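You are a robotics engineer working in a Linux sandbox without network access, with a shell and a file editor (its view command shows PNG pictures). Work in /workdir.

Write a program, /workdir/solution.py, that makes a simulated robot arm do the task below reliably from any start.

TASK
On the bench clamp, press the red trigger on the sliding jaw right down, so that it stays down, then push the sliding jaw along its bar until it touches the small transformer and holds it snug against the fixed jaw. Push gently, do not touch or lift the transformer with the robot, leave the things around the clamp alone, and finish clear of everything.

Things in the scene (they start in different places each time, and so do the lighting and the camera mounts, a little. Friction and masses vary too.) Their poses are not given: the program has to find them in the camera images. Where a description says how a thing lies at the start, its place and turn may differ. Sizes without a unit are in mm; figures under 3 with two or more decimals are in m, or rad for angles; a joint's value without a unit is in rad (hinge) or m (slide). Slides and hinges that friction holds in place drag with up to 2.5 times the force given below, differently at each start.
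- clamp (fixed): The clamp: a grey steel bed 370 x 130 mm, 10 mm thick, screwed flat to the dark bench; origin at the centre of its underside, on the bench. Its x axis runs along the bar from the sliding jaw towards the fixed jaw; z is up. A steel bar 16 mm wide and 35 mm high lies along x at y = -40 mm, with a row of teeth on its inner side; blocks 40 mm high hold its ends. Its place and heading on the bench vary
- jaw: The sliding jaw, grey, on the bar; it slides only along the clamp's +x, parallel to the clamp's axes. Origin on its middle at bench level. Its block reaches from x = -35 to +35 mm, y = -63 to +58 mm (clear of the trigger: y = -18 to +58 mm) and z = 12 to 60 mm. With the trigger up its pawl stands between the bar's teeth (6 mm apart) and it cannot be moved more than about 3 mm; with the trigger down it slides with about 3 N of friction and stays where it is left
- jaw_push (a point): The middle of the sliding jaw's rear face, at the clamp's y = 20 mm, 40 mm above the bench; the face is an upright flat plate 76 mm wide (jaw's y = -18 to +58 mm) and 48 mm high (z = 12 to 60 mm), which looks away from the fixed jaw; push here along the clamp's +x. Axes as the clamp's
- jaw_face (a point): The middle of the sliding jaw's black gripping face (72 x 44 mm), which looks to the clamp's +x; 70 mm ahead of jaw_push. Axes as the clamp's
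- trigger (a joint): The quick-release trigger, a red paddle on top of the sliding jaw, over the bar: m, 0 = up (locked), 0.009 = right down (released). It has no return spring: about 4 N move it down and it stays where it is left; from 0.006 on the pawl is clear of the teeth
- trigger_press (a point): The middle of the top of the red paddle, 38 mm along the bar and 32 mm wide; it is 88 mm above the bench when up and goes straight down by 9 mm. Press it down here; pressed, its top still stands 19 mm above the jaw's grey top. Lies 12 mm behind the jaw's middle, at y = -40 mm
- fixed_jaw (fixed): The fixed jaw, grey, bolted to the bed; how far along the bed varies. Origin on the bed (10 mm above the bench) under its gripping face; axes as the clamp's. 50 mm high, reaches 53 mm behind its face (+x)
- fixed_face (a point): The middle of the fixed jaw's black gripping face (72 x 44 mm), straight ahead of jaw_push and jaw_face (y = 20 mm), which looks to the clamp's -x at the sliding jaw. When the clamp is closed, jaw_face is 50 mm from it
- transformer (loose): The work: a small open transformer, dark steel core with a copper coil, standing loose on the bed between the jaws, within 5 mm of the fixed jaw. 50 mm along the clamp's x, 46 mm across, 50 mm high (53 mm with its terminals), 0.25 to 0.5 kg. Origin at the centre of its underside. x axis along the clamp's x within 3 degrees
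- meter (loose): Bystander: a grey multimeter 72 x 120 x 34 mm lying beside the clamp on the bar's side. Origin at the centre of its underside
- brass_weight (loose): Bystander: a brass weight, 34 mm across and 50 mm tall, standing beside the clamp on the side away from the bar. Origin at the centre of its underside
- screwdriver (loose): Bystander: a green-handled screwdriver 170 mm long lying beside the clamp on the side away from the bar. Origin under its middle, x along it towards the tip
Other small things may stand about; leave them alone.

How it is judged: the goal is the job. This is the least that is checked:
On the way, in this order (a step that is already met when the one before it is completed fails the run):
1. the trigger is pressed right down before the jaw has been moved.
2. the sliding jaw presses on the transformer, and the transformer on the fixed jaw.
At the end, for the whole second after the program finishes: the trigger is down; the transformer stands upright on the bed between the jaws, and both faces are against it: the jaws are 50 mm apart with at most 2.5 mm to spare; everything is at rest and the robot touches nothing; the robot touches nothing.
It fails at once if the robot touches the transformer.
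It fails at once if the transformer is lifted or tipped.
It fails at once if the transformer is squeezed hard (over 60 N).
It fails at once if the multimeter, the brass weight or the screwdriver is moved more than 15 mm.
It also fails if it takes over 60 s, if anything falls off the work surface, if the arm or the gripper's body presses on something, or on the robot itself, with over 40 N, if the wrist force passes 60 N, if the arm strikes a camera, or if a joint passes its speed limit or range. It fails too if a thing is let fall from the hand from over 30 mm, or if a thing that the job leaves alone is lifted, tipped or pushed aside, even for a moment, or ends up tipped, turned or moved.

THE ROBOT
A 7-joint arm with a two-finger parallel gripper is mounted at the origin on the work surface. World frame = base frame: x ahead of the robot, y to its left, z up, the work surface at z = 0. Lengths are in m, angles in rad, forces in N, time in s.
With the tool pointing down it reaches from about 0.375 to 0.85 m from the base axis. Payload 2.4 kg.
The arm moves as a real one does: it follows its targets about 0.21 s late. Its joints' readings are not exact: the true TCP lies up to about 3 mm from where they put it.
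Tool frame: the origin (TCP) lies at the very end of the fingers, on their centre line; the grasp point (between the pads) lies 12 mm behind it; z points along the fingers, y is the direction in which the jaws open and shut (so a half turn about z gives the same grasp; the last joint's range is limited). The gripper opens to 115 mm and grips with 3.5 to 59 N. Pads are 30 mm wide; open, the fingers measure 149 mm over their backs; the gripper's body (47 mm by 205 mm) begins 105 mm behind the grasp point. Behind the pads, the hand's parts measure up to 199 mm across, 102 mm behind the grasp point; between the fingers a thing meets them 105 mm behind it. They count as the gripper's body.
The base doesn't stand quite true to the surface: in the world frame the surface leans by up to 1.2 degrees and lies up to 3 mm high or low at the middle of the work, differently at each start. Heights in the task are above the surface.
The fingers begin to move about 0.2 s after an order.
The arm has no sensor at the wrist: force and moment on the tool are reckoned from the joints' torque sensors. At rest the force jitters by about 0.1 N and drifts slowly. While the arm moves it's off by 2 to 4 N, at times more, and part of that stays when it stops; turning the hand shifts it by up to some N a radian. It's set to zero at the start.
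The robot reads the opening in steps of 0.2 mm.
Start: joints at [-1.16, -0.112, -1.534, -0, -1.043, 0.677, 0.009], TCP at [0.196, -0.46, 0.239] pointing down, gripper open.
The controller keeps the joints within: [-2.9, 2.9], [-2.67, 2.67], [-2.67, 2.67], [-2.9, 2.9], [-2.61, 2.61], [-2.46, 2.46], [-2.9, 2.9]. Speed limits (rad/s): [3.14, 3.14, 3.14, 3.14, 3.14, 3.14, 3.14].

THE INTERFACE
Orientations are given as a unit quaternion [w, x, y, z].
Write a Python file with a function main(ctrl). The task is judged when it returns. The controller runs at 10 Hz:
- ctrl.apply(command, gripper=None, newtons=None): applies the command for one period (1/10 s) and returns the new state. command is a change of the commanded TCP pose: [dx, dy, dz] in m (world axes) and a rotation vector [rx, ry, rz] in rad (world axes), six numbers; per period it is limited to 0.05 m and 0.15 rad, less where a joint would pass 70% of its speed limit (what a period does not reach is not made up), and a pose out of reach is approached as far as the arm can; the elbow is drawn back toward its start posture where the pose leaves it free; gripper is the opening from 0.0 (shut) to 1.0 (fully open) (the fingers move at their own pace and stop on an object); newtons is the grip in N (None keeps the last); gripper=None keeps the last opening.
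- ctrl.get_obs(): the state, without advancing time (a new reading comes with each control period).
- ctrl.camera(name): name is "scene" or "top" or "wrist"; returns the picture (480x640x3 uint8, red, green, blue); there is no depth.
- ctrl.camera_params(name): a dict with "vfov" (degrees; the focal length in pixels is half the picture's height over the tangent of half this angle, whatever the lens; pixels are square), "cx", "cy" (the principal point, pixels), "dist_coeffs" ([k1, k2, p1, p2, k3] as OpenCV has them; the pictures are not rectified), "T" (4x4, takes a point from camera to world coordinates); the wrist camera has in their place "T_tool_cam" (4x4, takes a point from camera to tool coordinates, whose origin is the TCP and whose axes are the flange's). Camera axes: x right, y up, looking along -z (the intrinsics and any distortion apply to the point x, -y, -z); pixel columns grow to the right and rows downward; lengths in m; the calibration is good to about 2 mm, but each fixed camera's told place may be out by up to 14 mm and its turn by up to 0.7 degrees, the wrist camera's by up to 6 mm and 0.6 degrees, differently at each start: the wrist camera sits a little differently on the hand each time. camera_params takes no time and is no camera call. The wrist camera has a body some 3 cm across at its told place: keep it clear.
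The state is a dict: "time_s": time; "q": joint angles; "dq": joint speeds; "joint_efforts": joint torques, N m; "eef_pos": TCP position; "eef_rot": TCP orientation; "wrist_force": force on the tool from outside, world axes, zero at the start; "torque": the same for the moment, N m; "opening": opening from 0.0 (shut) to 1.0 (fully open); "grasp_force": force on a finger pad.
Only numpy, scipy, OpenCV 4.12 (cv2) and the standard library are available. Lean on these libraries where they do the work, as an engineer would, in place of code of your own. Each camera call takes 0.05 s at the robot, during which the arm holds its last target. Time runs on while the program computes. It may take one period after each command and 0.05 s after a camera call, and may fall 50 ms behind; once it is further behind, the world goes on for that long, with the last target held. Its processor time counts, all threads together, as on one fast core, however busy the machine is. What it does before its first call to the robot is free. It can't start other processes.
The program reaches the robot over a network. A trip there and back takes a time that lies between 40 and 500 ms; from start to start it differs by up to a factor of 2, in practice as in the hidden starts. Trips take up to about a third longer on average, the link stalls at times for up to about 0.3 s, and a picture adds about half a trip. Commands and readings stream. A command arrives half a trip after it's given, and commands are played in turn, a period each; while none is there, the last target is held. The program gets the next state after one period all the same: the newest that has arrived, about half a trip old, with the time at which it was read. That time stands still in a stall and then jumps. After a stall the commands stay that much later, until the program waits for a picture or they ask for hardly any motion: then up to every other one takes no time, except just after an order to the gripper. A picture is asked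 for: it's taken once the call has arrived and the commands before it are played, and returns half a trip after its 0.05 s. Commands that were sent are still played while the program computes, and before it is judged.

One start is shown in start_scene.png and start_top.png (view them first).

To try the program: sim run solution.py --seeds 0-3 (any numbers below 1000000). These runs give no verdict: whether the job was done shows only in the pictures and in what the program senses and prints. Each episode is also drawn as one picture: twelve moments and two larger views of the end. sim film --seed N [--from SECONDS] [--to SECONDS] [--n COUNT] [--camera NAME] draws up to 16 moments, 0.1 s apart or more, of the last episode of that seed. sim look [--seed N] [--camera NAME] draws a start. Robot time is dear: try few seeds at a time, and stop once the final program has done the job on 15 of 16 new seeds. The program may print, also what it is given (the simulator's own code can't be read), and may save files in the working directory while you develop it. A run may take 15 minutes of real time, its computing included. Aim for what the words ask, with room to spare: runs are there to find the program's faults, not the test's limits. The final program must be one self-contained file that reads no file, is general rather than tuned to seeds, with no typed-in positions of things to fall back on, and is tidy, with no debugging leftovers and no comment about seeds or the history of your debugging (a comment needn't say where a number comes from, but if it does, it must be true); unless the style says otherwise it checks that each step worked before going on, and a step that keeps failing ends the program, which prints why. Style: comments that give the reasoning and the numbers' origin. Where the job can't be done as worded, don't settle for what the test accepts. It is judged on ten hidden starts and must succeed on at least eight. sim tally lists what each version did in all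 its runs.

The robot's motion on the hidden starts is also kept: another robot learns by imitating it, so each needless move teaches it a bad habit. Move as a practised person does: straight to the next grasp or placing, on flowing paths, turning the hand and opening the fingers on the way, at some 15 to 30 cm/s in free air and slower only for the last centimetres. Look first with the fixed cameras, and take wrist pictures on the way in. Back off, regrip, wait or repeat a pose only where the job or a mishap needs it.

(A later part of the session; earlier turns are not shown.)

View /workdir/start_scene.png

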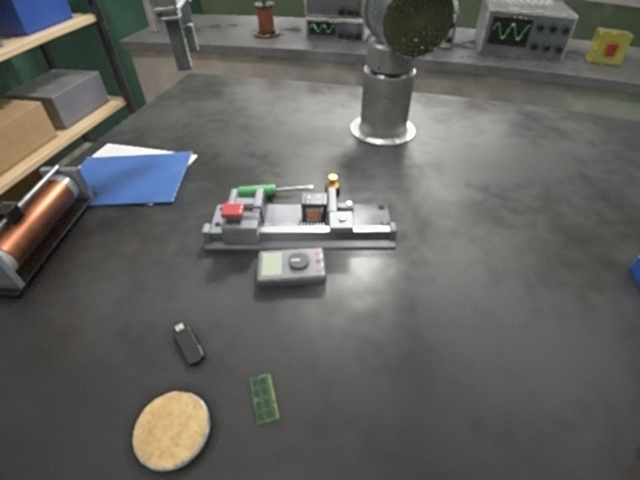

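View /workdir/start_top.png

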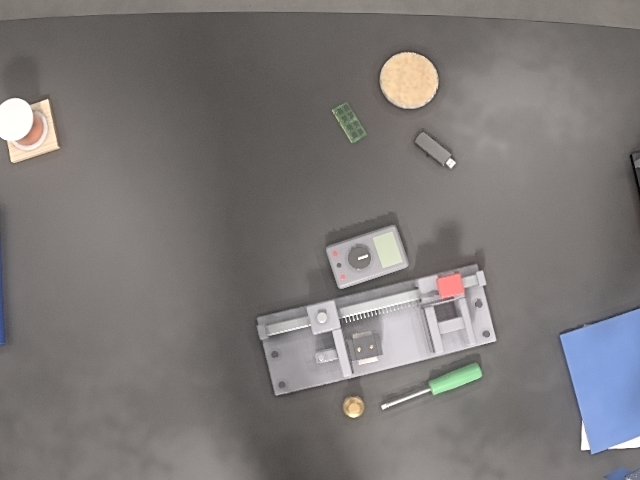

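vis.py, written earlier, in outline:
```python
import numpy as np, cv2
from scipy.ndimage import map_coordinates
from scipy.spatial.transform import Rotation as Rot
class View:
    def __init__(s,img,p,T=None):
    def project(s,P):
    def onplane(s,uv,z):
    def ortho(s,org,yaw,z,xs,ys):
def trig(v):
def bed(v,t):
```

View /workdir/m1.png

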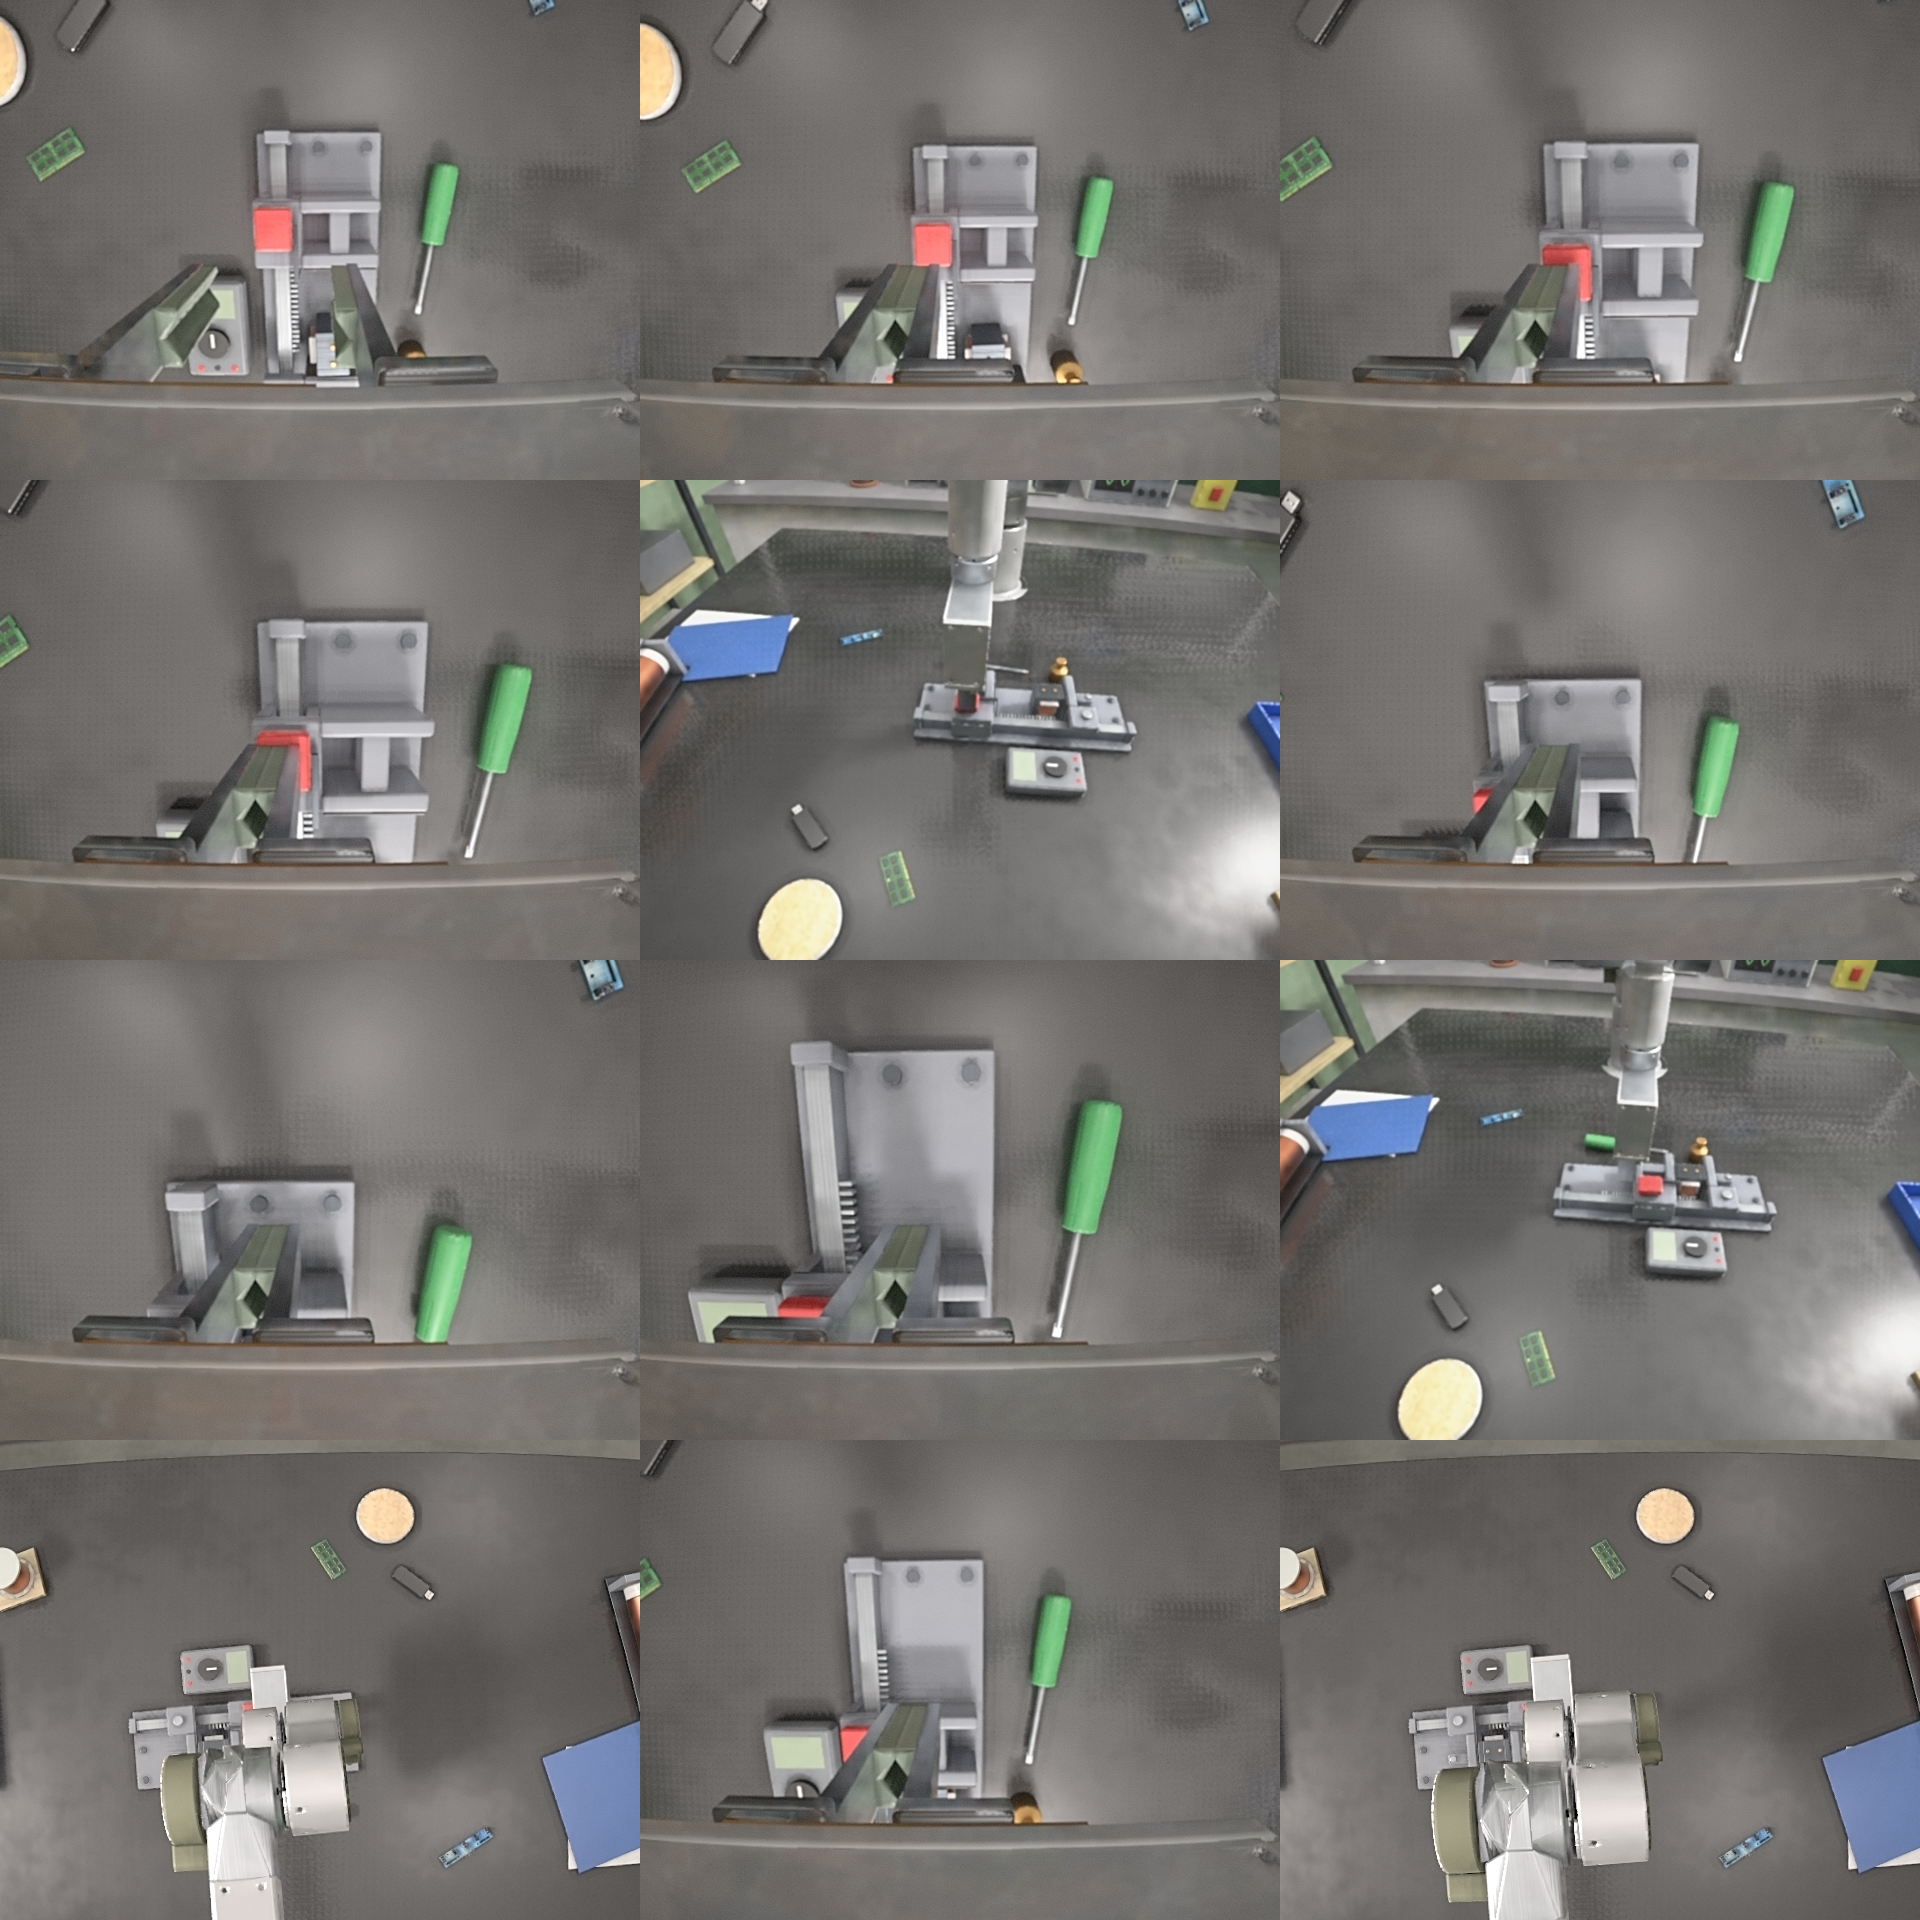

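```bash
cd /workdir; cat > z.py <<'E'
from vis import *; import pickle
D=pickle.load(open('data/p1.pkl','rb'))
n,im,p,o=D['pics'][2]
v=View(im,p,p['T_tool_cam'])
c=im[200:400,180:380]
big=cv2.resize(c,None,fx=4,fy=4,interpolation=cv2.INTER_CUBIC)
for P in [(-.015,0,0),(-.015,.01,0),(-.015,-.01,0),(-.015,0,-.03),(-.015,0,-.06)]:
    uv=(v.project(P)-[180,200]+.5)*4; cv2.circle(big,tuple(uv.astype(int)),3,(0,0,255),-1)
f=c.astype(float); ol=np.clip((f[...,1]-f[...,2])/(f.sum(2)/3+5)*600+80,0,255).astype('u1')
ol=cv2.cvtColor(cv2.resize(ol,None,fx=4,fy=4,interpolation=cv2.INTER_CUBIC),cv2.COLOR_GRAY2RGB)
n,im,p,o=D['pics'][0]; v=View(im,p); t=trig(v)[0][0]; yaw=bed(v,t)[1]
xs=np.arange(-.12,.28,.00025); ys=np.arange(.12,-.04,-.00025)
w=v.ortho(t,yaw,.06,xs+.03,ys)
for k in range(-8,31): cv2.line(w,(int((k*.01+.09)/.00025),0),(int((k*.01+.09)/.00025),30 if k%5==0 else 12),(255,255,0))
cv2.imwrite('a.png',np.vstack([np.hstack([big,ol]),w[:,:1600]])[...,::-1])
E
python3 z.py
```

View /workdir/a.png

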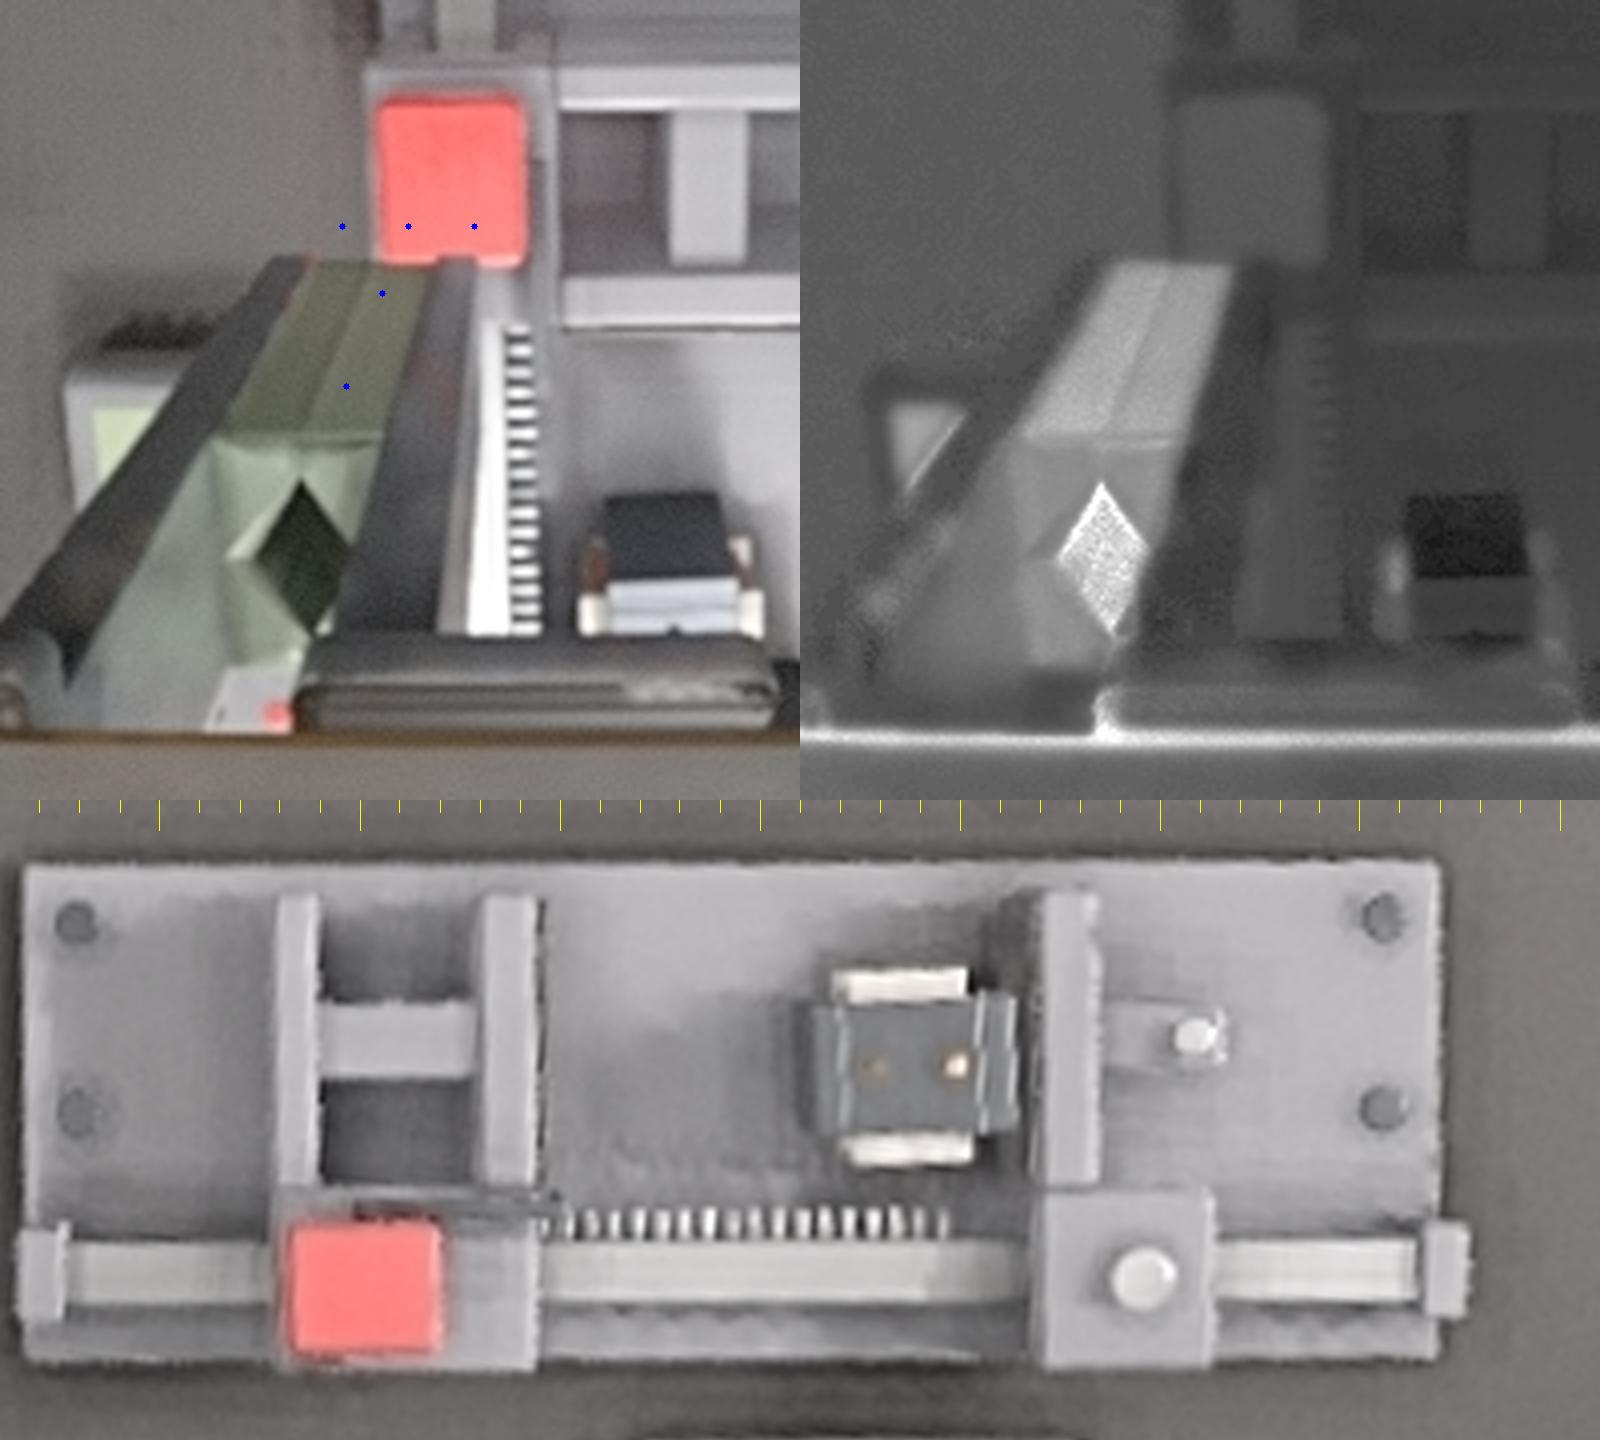

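```bash
cd /workdir; cat > solution.py <<'E'
"""Release the bench clamp's trigger, then slide its jaw snug against the transformer.

The top camera gives the clamp's heading and the distance the jaw has to go. Both are
relative measures, which that camera's mounting error hardly affects. One wrist picture
on the way in then places the trigger relative to the fingertips. The shut fingers press
the trigger, hop down behind the jaw and push it home. Both strokes end by feel, on a
firm stop that must lie where the pictures predict it.

Units are m, s, N and rad. `axes` holds the clamp's x, y and z as columns.
"""
import cv2
import numpy as np
from scipy.interpolate import BSpline
from scipy.ndimage import gaussian_filter1d
from scipy.spatial.transform import Rotation

# The clamp, from the task's description. x and y count from the middle of the paddle.
PADDLE_SIZE = np.array([0.038, 0.032])
PADDLE_UP_Z = 0.088
PADDLE_DOWN_Z = 0.079
BED_Y, BED_WIDTH, BED_Z = 0.040, 0.130, 0.010
JAW_REAR_X = -0.023             # the paddle is 12 mm behind the middle of a 70 mm block
JAW_FACE_X = 0.047
JAW_TOP_Z = 0.060               # the fixed jaw's top is as high
PUSH_Y, PUSH_Z = 0.060, 0.040
WORK_LENGTH = 0.050

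# The fixed jaw's top, measured in a rectified top picture: a plate across the bed and a
# block over the bar, which share their front edge. The black face stands proud of it.
FIXED_PLATE_LENGTH = 0.0135
FIXED_BLOCK_LENGTH = 0.042
FIXED_FACE_PROUD = 0.0025

# The shut pads in the tool frame. The width is given; the rest is from a wrist picture.
PAD_HALF_WIDTH = 0.015
PADS_HALF_THICKNESS = 0.009
PAD_LENGTH = 0.045

PERIOD = 0.1
ACCELERATION = 0.6
BRAKING_TIME = 0.25             # time constant of the slowing at the end of a move
TRAVEL_SPEED = 0.28
NEAR_SPEED = 0.18               # short moves over the clamp
PUSH_SPEED = 0.05
TOUCH_SPEED = 0.014
CRAWL_SPEED = 0.003

# Blocked, the arm acts as a spring between its target and the tool: measured, some
# 5 N/mm downwards and 3 N/mm along the bar. Limiting the target's lead over the tool so
# caps the force near 25 N, however late the readings come.
PRESS_LEAD = 0.005
PUSH_LEAD = 0.007
# The trigger drags with at most 10 N, the jaw with 7.5 N plus a few N for the
# transformer. A tool that stands still under more than this is on a real stop.
FIRM_FORCE = 15.0
BUMP_FORCE = 25.0

# Surface height (3 mm), its lean (about 3 mm) and the arm's own error (3 mm), and a margin.
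HEIGHT_TOLERANCE = 0.012
CLOSED_TOLERANCE = 0.006
ATTEMPTS = 3
UP = np.array([0.0, 0.0, 1.0])


class StepFailed(Exception):
    """A step did not have the result it should have had."""


# ---------------------------------------------------------------------------- seeing

class View:
    """A picture and the pose (camera to world, 4x4) from which it was taken."""

    def __init__(self, image, params, pose):
        self.image = image.astype(np.float32)
        focal = image.shape[0] / 2 / np.tan(np.radians(params["vfov"]) / 2)
        self.matrix = np.array([[focal, 0, params["cx"]], [0, focal, params["cy"]], [0, 0, 1]])
        self.distortion = np.asarray(params["dist_coeffs"], float)
        self.rotation = pose[:3, :3] * [1, -1, -1]      # to OpenCV's camera axes
        self.position = pose[:3, 3]

    def project(self, points):
        local = (points - self.position) @ self.rotation
        pixels, _ = cv2.projectPoints(local, np.zeros(3), np.zeros(3), self.matrix, self.distortion)
        return pixels.reshape(-1, 2)

    def on_plane(self, pixels, z):
        """The points at height z that are seen in these pixels."""
        pixels = np.asarray(pixels, float).reshape(-1, 1, 2)
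        flat = cv2.undistortPoints(pixels, self.matrix, self.distortion).reshape(-1, 2)
        rays = np.c_[flat, np.ones(len(flat))] @ self.rotation.T
        return self.position + rays * (z - self.position[2]) / rays[:, 2:]

    def rectify(self, layer, origin, axes, xs, ys):
        """Resample an image layer on the level, even grid origin + (xs, ys); rows follow y."""
        corner = origin + axes @ [xs[0], ys[0], 0] - self.position
        grid = np.c_[axes[:, 0] * (xs[1] - xs[0]), axes[:, 1] * (ys[1] - ys[0]), corner]
        maps = cv2.initUndistortRectifyMap(
            self.matrix, self.distortion, np.linalg.inv(self.rotation.T @ grid), np.eye(3),
            (len(xs), len(ys)), cv2.CV_32FC1)
        return cv2.remap(layer, *maps, cv2.INTER_LINEAR, borderMode=cv2.BORDER_REPLICATE)

    def red(self):
        """1 where the picture is pure red; copper and brass have more green than blue."""
        r, g, b = cv2.split(self.image)
        excess = r - np.maximum(g, b)
        return np.float32((excess > 0.25 * r) & (excess > 30) & (np.abs(g - b) < 0.4 * excess))

    def log_grey(self):
        """Log brightness, in which an edge is equally strong in light and in shade."""
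        return np.log(self.image.mean(axis=2) + 5)


def heading_axes(heading):
    return Rotation.from_euler("z", heading).as_matrix()


def at_height(point, z):
    return np.array([point[0], point[1], z])


def paddle_candidates(view):
    """Middles of the red patches that have the paddle's size, to within 8 mm."""
    contours, _ = cv2.findContours(np.uint8(view.red()), cv2.RETR_EXTERNAL, cv2.CHAIN_APPROX_NONE)
    for contour in contours:
        outline = view.on_plane(contour, PADDLE_UP_Z)[:, :2]
        middle, size, _ = cv2.minAreaRect(np.float32(outline))
        if np.allclose(sorted(size, reverse=True), PADDLE_SIZE, atol=0.008):
            yield at_height(middle, PADDLE_UP_Z)


def find_heading(view, paddle):
    """Return (edge contrast, heading) for the bright bed under this paddle.

    The paddle sits off the bed's centre line and near its rear end, so only one heading
    in the full turn puts both long edges where they belong.
    """
    grey = view.log_grey()
    xs = np.arange(-0.03, 0.24, 0.004)
    ys = BED_Y + np.arange(-0.075, 0.075, 0.001)
    width = round(BED_WIDTH / 0.001)

    def contrast(heading):
        strip = view.rectify(grey, at_height(paddle, BED_Z), heading_axes(heading), xs, ys)
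        slope = gaussian_filter1d(strip.mean(axis=1), 1.5, order=1)
        return np.max(slope[:-width] - slope[width:])

    coarse = max(np.radians(np.arange(0, 360, 2)), key=contrast)
    heading = max(coarse + np.radians(np.arange(-2, 2, 0.1)), key=contrast)
    return contrast(heading), heading


def find_fixed_face(view, paddle, axes):
    """Distance along the bar from the paddle to the fixed jaw's gripping face.

    The transformer has bright edges of its own, so the jaw is picked by all the cross
    edges of its top together. Only the plate's front edge, which has the black face
    beneath it from any viewpoint, then gives the exact place.
    """
    step = 0.0005
    xs = np.arange(JAW_FACE_X + WORK_LENGTH, 0.30, step)
    grey = view.log_grey()

    def slope(y_from, y_to):
        strip = view.rectify(grey, at_height(paddle, JAW_TOP_Z), axes, xs,
                             np.arange(y_from, y_to, 0.002))
        return gaussian_filter1d(np.median(np.gradient(strip, axis=1), axis=0), 2)

    plate, block = slope(PUSH_Y - 0.034, PUSH_Y + 0.034), slope(-0.019, 0.019)
    rear_edges = (np.interp(xs + FIXED_PLATE_LENGTH, xs, plate)
                  + np.interp(xs + FIXED_BLOCK_LENGTH, xs, block))
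    rough = xs[np.argmax(plate + block - rear_edges)]
    near = np.abs(xs - rough) < 0.003
    return xs[near][np.argmax(plate[near])] - FIXED_FACE_PROUD


def survey(ctrl):
    """From the top camera: the paddle's rough place, the clamp's axes, the jaw's travel."""
    params = ctrl.camera_params("top")
    for _ in range(ATTEMPTS):
        view = View(ctrl.camera("top"), params, np.asarray(params["T"]))
        found = [(*find_heading(view, paddle), paddle) for paddle in paddle_candidates(view)]
        if found:
            _, heading, paddle = max(found, key=lambda entry: entry[0])
            axes = heading_axes(heading)
            return paddle, axes, find_fixed_face(view, paddle, axes) - JAW_FACE_X - WORK_LENGTH
    raise StepFailed("the top camera shows no red trigger")


def wrist_mount(image, params):
    """The wrist camera's pose on the tool, shifted to agree with where it sees the pads.

    The told mount can be out by a quarter of the paddle's width. The side of the shut
    pads that faces the camera is an olive patch of known shape and place.
    """
    mount = np.array(params["T_tool_cam"], float)
    view = View(image, params, mount)
    x, y = -PAD_HALF_WIDTH, PADS_HALF_THICKNESS
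    corners = np.array([[x, -y, 0], [x, y, 0], [x, y, -PAD_LENGTH], [x, -y, -PAD_LENGTH]])
    pixels = view.project(corners)

    # The template has a border on all sides but the pads' upper end, where the olive goes
    # on. 24 px of search are 14 mm at the fingertips, well over the mount's error.
    border, search = 8, 24
    low = np.int32(pixels.min(axis=0)) - border
    high = np.int32(pixels.max(axis=0)) + [border, 0]
    template = np.zeros((high - low)[::-1], np.uint8)
    cv2.fillConvexPoly(template, np.int32(np.round((pixels - low) * 16)), 1, shift=4)
    window = view.image[low[1] - search:high[1] + search, low[0] - search:high[0] + search]
    olive = (window[..., 1] - window[..., 2]) / (window.mean(axis=2) + 20)
    scores = cv2.matchTemplate(olive, np.float32(template), cv2.TM_CCOEFF_NORMED)
    _, score, _, place = cv2.minMaxLoc(scores)
    if score > 0.6:             # otherwise the told mount is the better guess
        seen = view.on_plane(pixels[:2] + place - search, 0.0)
        mount[:3, 3] += (corners[:2] - seen).mean(axis=0)
    return mount


def find_paddle(view, guess, axes):
    """The paddle's middle in a wrist view, or None.

    The fingers may hide its front, so only its rear edge and the sides next to it are used.
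    """
    step = 0.0005
    grid = np.arange(-0.07, 0.07, step)
    mask = np.uint8(view.rectify(view.red(), guess, axes, grid, grid) > 0.5)
    mask = cv2.morphologyEx(mask, cv2.MORPH_OPEN, np.ones((7, 7)))  # drops glints on the fingers
    count, labels, stats, _ = cv2.connectedComponentsWithStats(mask)
    if count < 2:
        return None
    rows, columns = np.nonzero(labels == 1 + np.argmax(stats[1:, cv2.CC_STAT_AREA]))
    xs, ys = grid[columns], grid[rows]
    sides = ys[xs < xs.min() + 0.010]
    if abs(np.ptp(sides) - PADDLE_SIZE[1]) > 0.006:
        return None
    return guess + axes @ [xs.min() + PADDLE_SIZE[0] / 2, (sides.min() + sides.max()) / 2, 0]


# ---------------------------------------------------------------------------- moving

class Arm:
    """Keeps the running sum of the commands, since the readings trail it by some 0.3 s."""

    def __init__(self, ctrl):
        self.ctrl = ctrl
        self.state = ctrl.get_obs()
        self.target = self.position
        self.target_rotation = self.rotation
        self.speed = 0.0
        self.force_zero = np.zeros(3)

    @property
    def position(self):
        return np.array(self.state["eef_pos"], float)

    @property
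    def rotation(self):
        return Rotation.from_quat(np.roll(self.state["eef_rot"], -1))

    def resistance(self, direction):
        """The force that opposes a motion in this direction."""
        return -(self.state["wrist_force"] - self.force_zero) @ direction

    def zero_force(self):
        """Call in free air: the force estimate wanders by a few N as the arm moves."""
        self.force_zero = np.array(self.state["wrist_force"], float)

    def zero_lead(self, direction):
        """Call when still along this direction: sum and reading start some mm apart."""
        self.target = self.target + direction * ((self.position - self.target) @ direction)

    def step(self, target, turn=np.zeros(3)):
        """One control period. The fingers stay shut throughout: they serve as one blunt tip."""
        self.state = self.ctrl.apply(np.r_[target - self.target, turn], gripper=0.0)
        self.target = target
        self.target_rotation = Rotation.from_rotvec(turn) * self.target_rotation

    def glide(self, points, speed, end_speed=0.0, rotation=None):
        """Move smoothly to the last point, rounding the others as corners, turning on the way."""
        controls = np.vstack([self.target, *points])
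        degree = min(2, len(points))
        knots = np.r_[[0] * degree, np.linspace(0, 1, len(controls) - degree + 1), [1] * degree]
        path = BSpline(knots, controls, degree)(np.linspace(0, 1, 200))
        along = np.r_[0, np.cumsum(np.linalg.norm(np.diff(path, axis=0), axis=1))]
        length = along[-1]
        turn = np.zeros(3)
        if rotation is not None:
            turn = (rotation * self.target_rotation.inv()).as_rotvec()

        done = 0.0
        while length - done > 1e-5:
            braking = max(end_speed, TOUCH_SPEED) + (length - done) / BRAKING_TIME
            self.speed = min(speed, braking, self.speed + ACCELERATION * PERIOD)
            stride = min(self.speed * PERIOD, length - done)
            done += stride
            target = np.array([np.interp(done, along, coordinate) for coordinate in path.T])
            direction = (target - self.target) / stride
            self.step(target, turn * stride / length)
            if self.resistance(direction) > BUMP_FORCE:
                self.give_way(direction)
                raise StepFailed("the fingers met something in their way")
        self.speed = end_speed

    def feel_for_stop(self, direction, expected, tolerance, free_run, max_lead):
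        """Creep on to a firm stop; fail unless it is within tolerance of the expected point.

        The lead limit only begins after free_run, a distance that cannot build up a high
        force, so that the tool flows on from the faster move before.
        """
        start = self.target
        while (self.position - expected) @ direction < tolerance:
            before, time_before = self.position, self.state["time_s"]
            free = (self.target - start) @ direction < free_run
            room = max_lead - (self.target - before) @ direction
            stride = np.clip(np.inf if free else room, CRAWL_SPEED * PERIOD, TOUCH_SPEED * PERIOD)
            self.step(self.target + stride * direction)

            elapsed = self.state["time_s"] - time_before        # zero while the link stalls
            still = (self.position - before) @ direction < CRAWL_SPEED * elapsed
            force = self.resistance(direction)
            if force > BUMP_FORCE or (force > FIRM_FORCE and still):
                self.speed = 0.0
                short = (expected - self.position) @ direction
                if abs(short) < tolerance:
                    return
                self.give_way(direction)
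                raise StepFailed(f"the stop came {short * 1000:.0f} mm before the expected place")
        self.give_way(direction)
        raise StepFailed("there was no firm stop at the expected place")

    def give_way(self, direction):
        """Take the load off at once by pulling the target back to just behind the tool."""
        self.step(self.position - 0.008 * direction)
        self.speed = 0.0

    def wrist_view(self):
        """A wrist picture. It is taken about midway between the readings before and after."""
        params = self.ctrl.camera_params("wrist")
        before = self.position
        image = self.ctrl.camera("wrist")
        self.state = self.ctrl.get_obs()
        tool = np.eye(4)
        tool[:3, :3], tool[:3, 3] = self.rotation.as_matrix(), (before + self.position) / 2
        return View(image, params, tool @ wrist_mount(image, params))

    def settle(self):
        """Hold the target until the tool has caught up, for a second at the most."""
        for _ in range(10):
            self.step(self.target)
            if (np.linalg.norm(self.position - self.target) < 0.005
                    and np.abs(self.state["dq"]).max() < 0.02):
                return


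# ---------------------------------------------------------------------------- the job

def approach(arm, guess, axes):
    """Travel to above the trigger and return its exact place.

    Tool x goes along the bar: the pads' flat sides then push the jaw, the wide hand lies
    across the clamp, and the camera looks past the fingers from behind. From 100 mm up
    and 10 mm ahead they leave the paddle's rear in view even if the top camera is out by
    30 mm; if not, a little further ahead they will.
    """
    hand = Rotation.from_matrix(axes * [1, -1, -1])
    for ahead in (0.010, 0.040):
        arm.glide([guess + axes @ [ahead, 0, 0.100]], TRAVEL_SPEED, rotation=hand)
        paddle = find_paddle(arm.wrist_view(), guess, axes)
        if paddle is not None:
            arm.zero_lead(UP)
            return paddle
    raise StepFailed("the wrist camera does not show the trigger")


def press_trigger(arm, paddle):
    """Press the paddle to the end of its stroke, and return the bench's height there.

    The fingers come down plumb, so that they cannot drag the jaw as its pawl lets go.
    The bench's height is uncertain by about the paddle's stroke, which absorbs the error.
    """
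    arm.glide([paddle + 0.045 * UP, paddle + 0.005 * UP], NEAR_SPEED, TOUCH_SPEED)
    arm.zero_force()
    arm.feel_for_stop(-UP, at_height(paddle, PADDLE_DOWN_Z), HEIGHT_TOLERANCE,
                      free_run=0.007, max_lead=PRESS_LEAD)
    return arm.position[2] - PADDLE_DOWN_Z


def push_jaw(arm, paddle, closed, axes, bench_z):
    """Hop from the pressed paddle to behind the jaw; push until the paddle is at `closed`."""
    forward = axes[:, 0]
    arm.zero_lead(forward)

    def point(x, y, z):
        return at_height(paddle + axes @ [x, y, 0], bench_z + z)

    # Straight up off the paddle, across 30 mm above the jaw's top, then down with the
    # pads 14 mm behind the rear face, curving into the push.
    contact = JAW_REAR_X - PAD_HALF_WIDTH
    behind = contact - 0.014
    arm.glide([arm.target + 0.024 * UP,
               point(behind, PUSH_Y, JAW_TOP_Z + 0.030),
               point(behind, PUSH_Y, PUSH_Z),
               point(contact - 0.004, PUSH_Y, PUSH_Z)], NEAR_SPEED, PUSH_SPEED)
    arm.zero_force()

    # The transformer stands up to 5 mm off the fixed jaw and a little askew, so the jaw
    # can meet it some 7 mm early: be down to touching speed before that.
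    end = point(contact + (closed - paddle) @ forward, PUSH_Y, PUSH_Z)
    slow = min(0.010, (end - arm.target) @ forward)
    arm.glide([end - slow * forward], PUSH_SPEED, TOUCH_SPEED)
    arm.feel_for_stop(forward, end, CLOSED_TOLERANCE, free_run=slow, max_lead=PUSH_LEAD)


def withdraw(arm, axes):
    """Back off first, so as not to rub up the jaw's face, then rise well above the clamp."""
    back = arm.target - 0.022 * axes[:, 0]
    arm.glide([back, at_height(back, PADDLE_UP_Z + 0.040)], NEAR_SPEED)


def close_clamp(arm, paddle, axes, travel):
    """Look, press and push; after a mishap, lift clear and begin again with a new look."""
    closed = None
    for _ in range(ATTEMPTS):
        try:
            paddle = approach(arm, paddle, axes)
            if closed is None:
                closed = paddle + travel * axes[:, 0]
            bench_z = press_trigger(arm, paddle)
            push_jaw(arm, paddle, closed, axes, bench_z)
            withdraw(arm, axes)
            return
        except StepFailed as failure:
            print(f"Attempt failed: {failure}")
            if arm.position[2] < JAW_TOP_Z:     # the jaw has come as far as the fingers
                pushed = (arm.position - paddle) @ axes[:, 0] + PAD_HALF_WIDTH - JAW_REAR_X
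                paddle = paddle + max(pushed, 0.0) * axes[:, 0]
            arm.glide([at_height(arm.target, PADDLE_UP_Z + 0.100)], NEAR_SPEED)
    raise StepFailed(f"the clamp is not closed after {ATTEMPTS} attempts")


def main(ctrl):
    arm = Arm(ctrl)
    try:
        close_clamp(arm, *survey(ctrl))
        print("Done: the trigger is down and the jaw is firm against the transformer.")
    except StepFailed as failure:
        print(f"Stopped: {failure}")
    arm.settle()
E
cat > t1.py <<'E'
from solution import *; import pickle,time
D=pickle.load(open('data/p1.pkl','rb'))
n,im,p,o=D['pics'][0]
ims=[im]+[cv2.imread(f)[...,::-1].copy() for f in [f'pics/look_{i}.png' for i in range(2,9)]+['start_top.png']]
out=[]
for im in ims:
    t0=time.time(); v=View(im,p,p['T']); c=list(paddle_candidates(v)); sc,h=find_heading(v,c[0]); A=heading_axes(h); f=find_fixed_face(v,c[0],A)
    print(len(c),c[0],sc,np.degrees(h),f,f-.097,time.time()-t0)
    xs=np.arange(-.06,.26,.0005); w=v.rectify(v.image,at_height(c[0],.06),A,xs,np.arange(-.04,.12,.0005)).astype('u1')
    k=int((f+.06)/.0005); w[::4,k]=(0,255,0); out.append(w)
cv2.imwrite('a.png',np.vstack([np.hstack(out[i:i+3]) for i in (0,3,6)])[...,::-1])
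for i in (2,3):
    n,im,p,o=D['pics'][i]; M=wrist_mount(im,p); print((M-p['T_tool_cam'])[:3,3])
    T=np.eye(4); T[:3,:3]=Rotation.from_quat(np.roll(o['eef_rot'],-1)).as_matrix(); T[:3,3]=o['eef_pos']
    A=heading_axes(np.radians(94)); print(find_paddle(View(im,p,T@M),np.array([.524,.014,.088]),A)@A)
E
python3 t1.py
```

View /workdir/a.png

```text
1 [0.52430218 0.01419124 0.088     ] 0.2768335 94.10000000000001 0.16850000000000007 0.07150000000000006 0.11304783821105957
1 [ 0.5514335  -0.05472667  0.088     ] 0.42909417 73.7 0.17750000000000007 0.08050000000000007 0.0943293571472168
1 [ 0.59174019 -0.08631112  0.088     ] 0.36970198 90.2 0.18950000000000009 0.09250000000000008 0.07036375999450684
1 [0.58460444 0.00767876 0.088     ] 0.37825504 73.60000000000001 0.16200000000000006 0.06500000000000006 0.09546184539794922
1 [0.60976833 0.02622325 0.088     ] 0.30841792 88.0 0.1960000000000001 0.09900000000000009 0.08022022247314453
1 [0.52396321 0.02535254 0.088     ] 0.31220618 85.4 0.15550000000000005 0.05850000000000005 0.08609771728515625
1 [ 0.59751505 -0.1114489   0.088     ] 0.32469952 92.0 0.15400000000000005 0.05700000000000005 0.09066128730773926
1 [ 0.57846642 -0.03526282  0.088     ] 0.3329852 97.10000000000001 0.15450000000000005 0.05750000000000005 0.09700822830200195
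1 [ 0.49199587 -0.21976641  0.088     ] 0.21698824 102.4 0.17750000000000007 0.08050000000000007 0.08174753189086914
[-0.00633238 -0.00625907  0.        ]
[-0.0450865  -0.53645015  0.088     ]
[-0.00633238 -0.00625907  0.        ]
[-0.0450865  -0.53520015  0.088     ]
```

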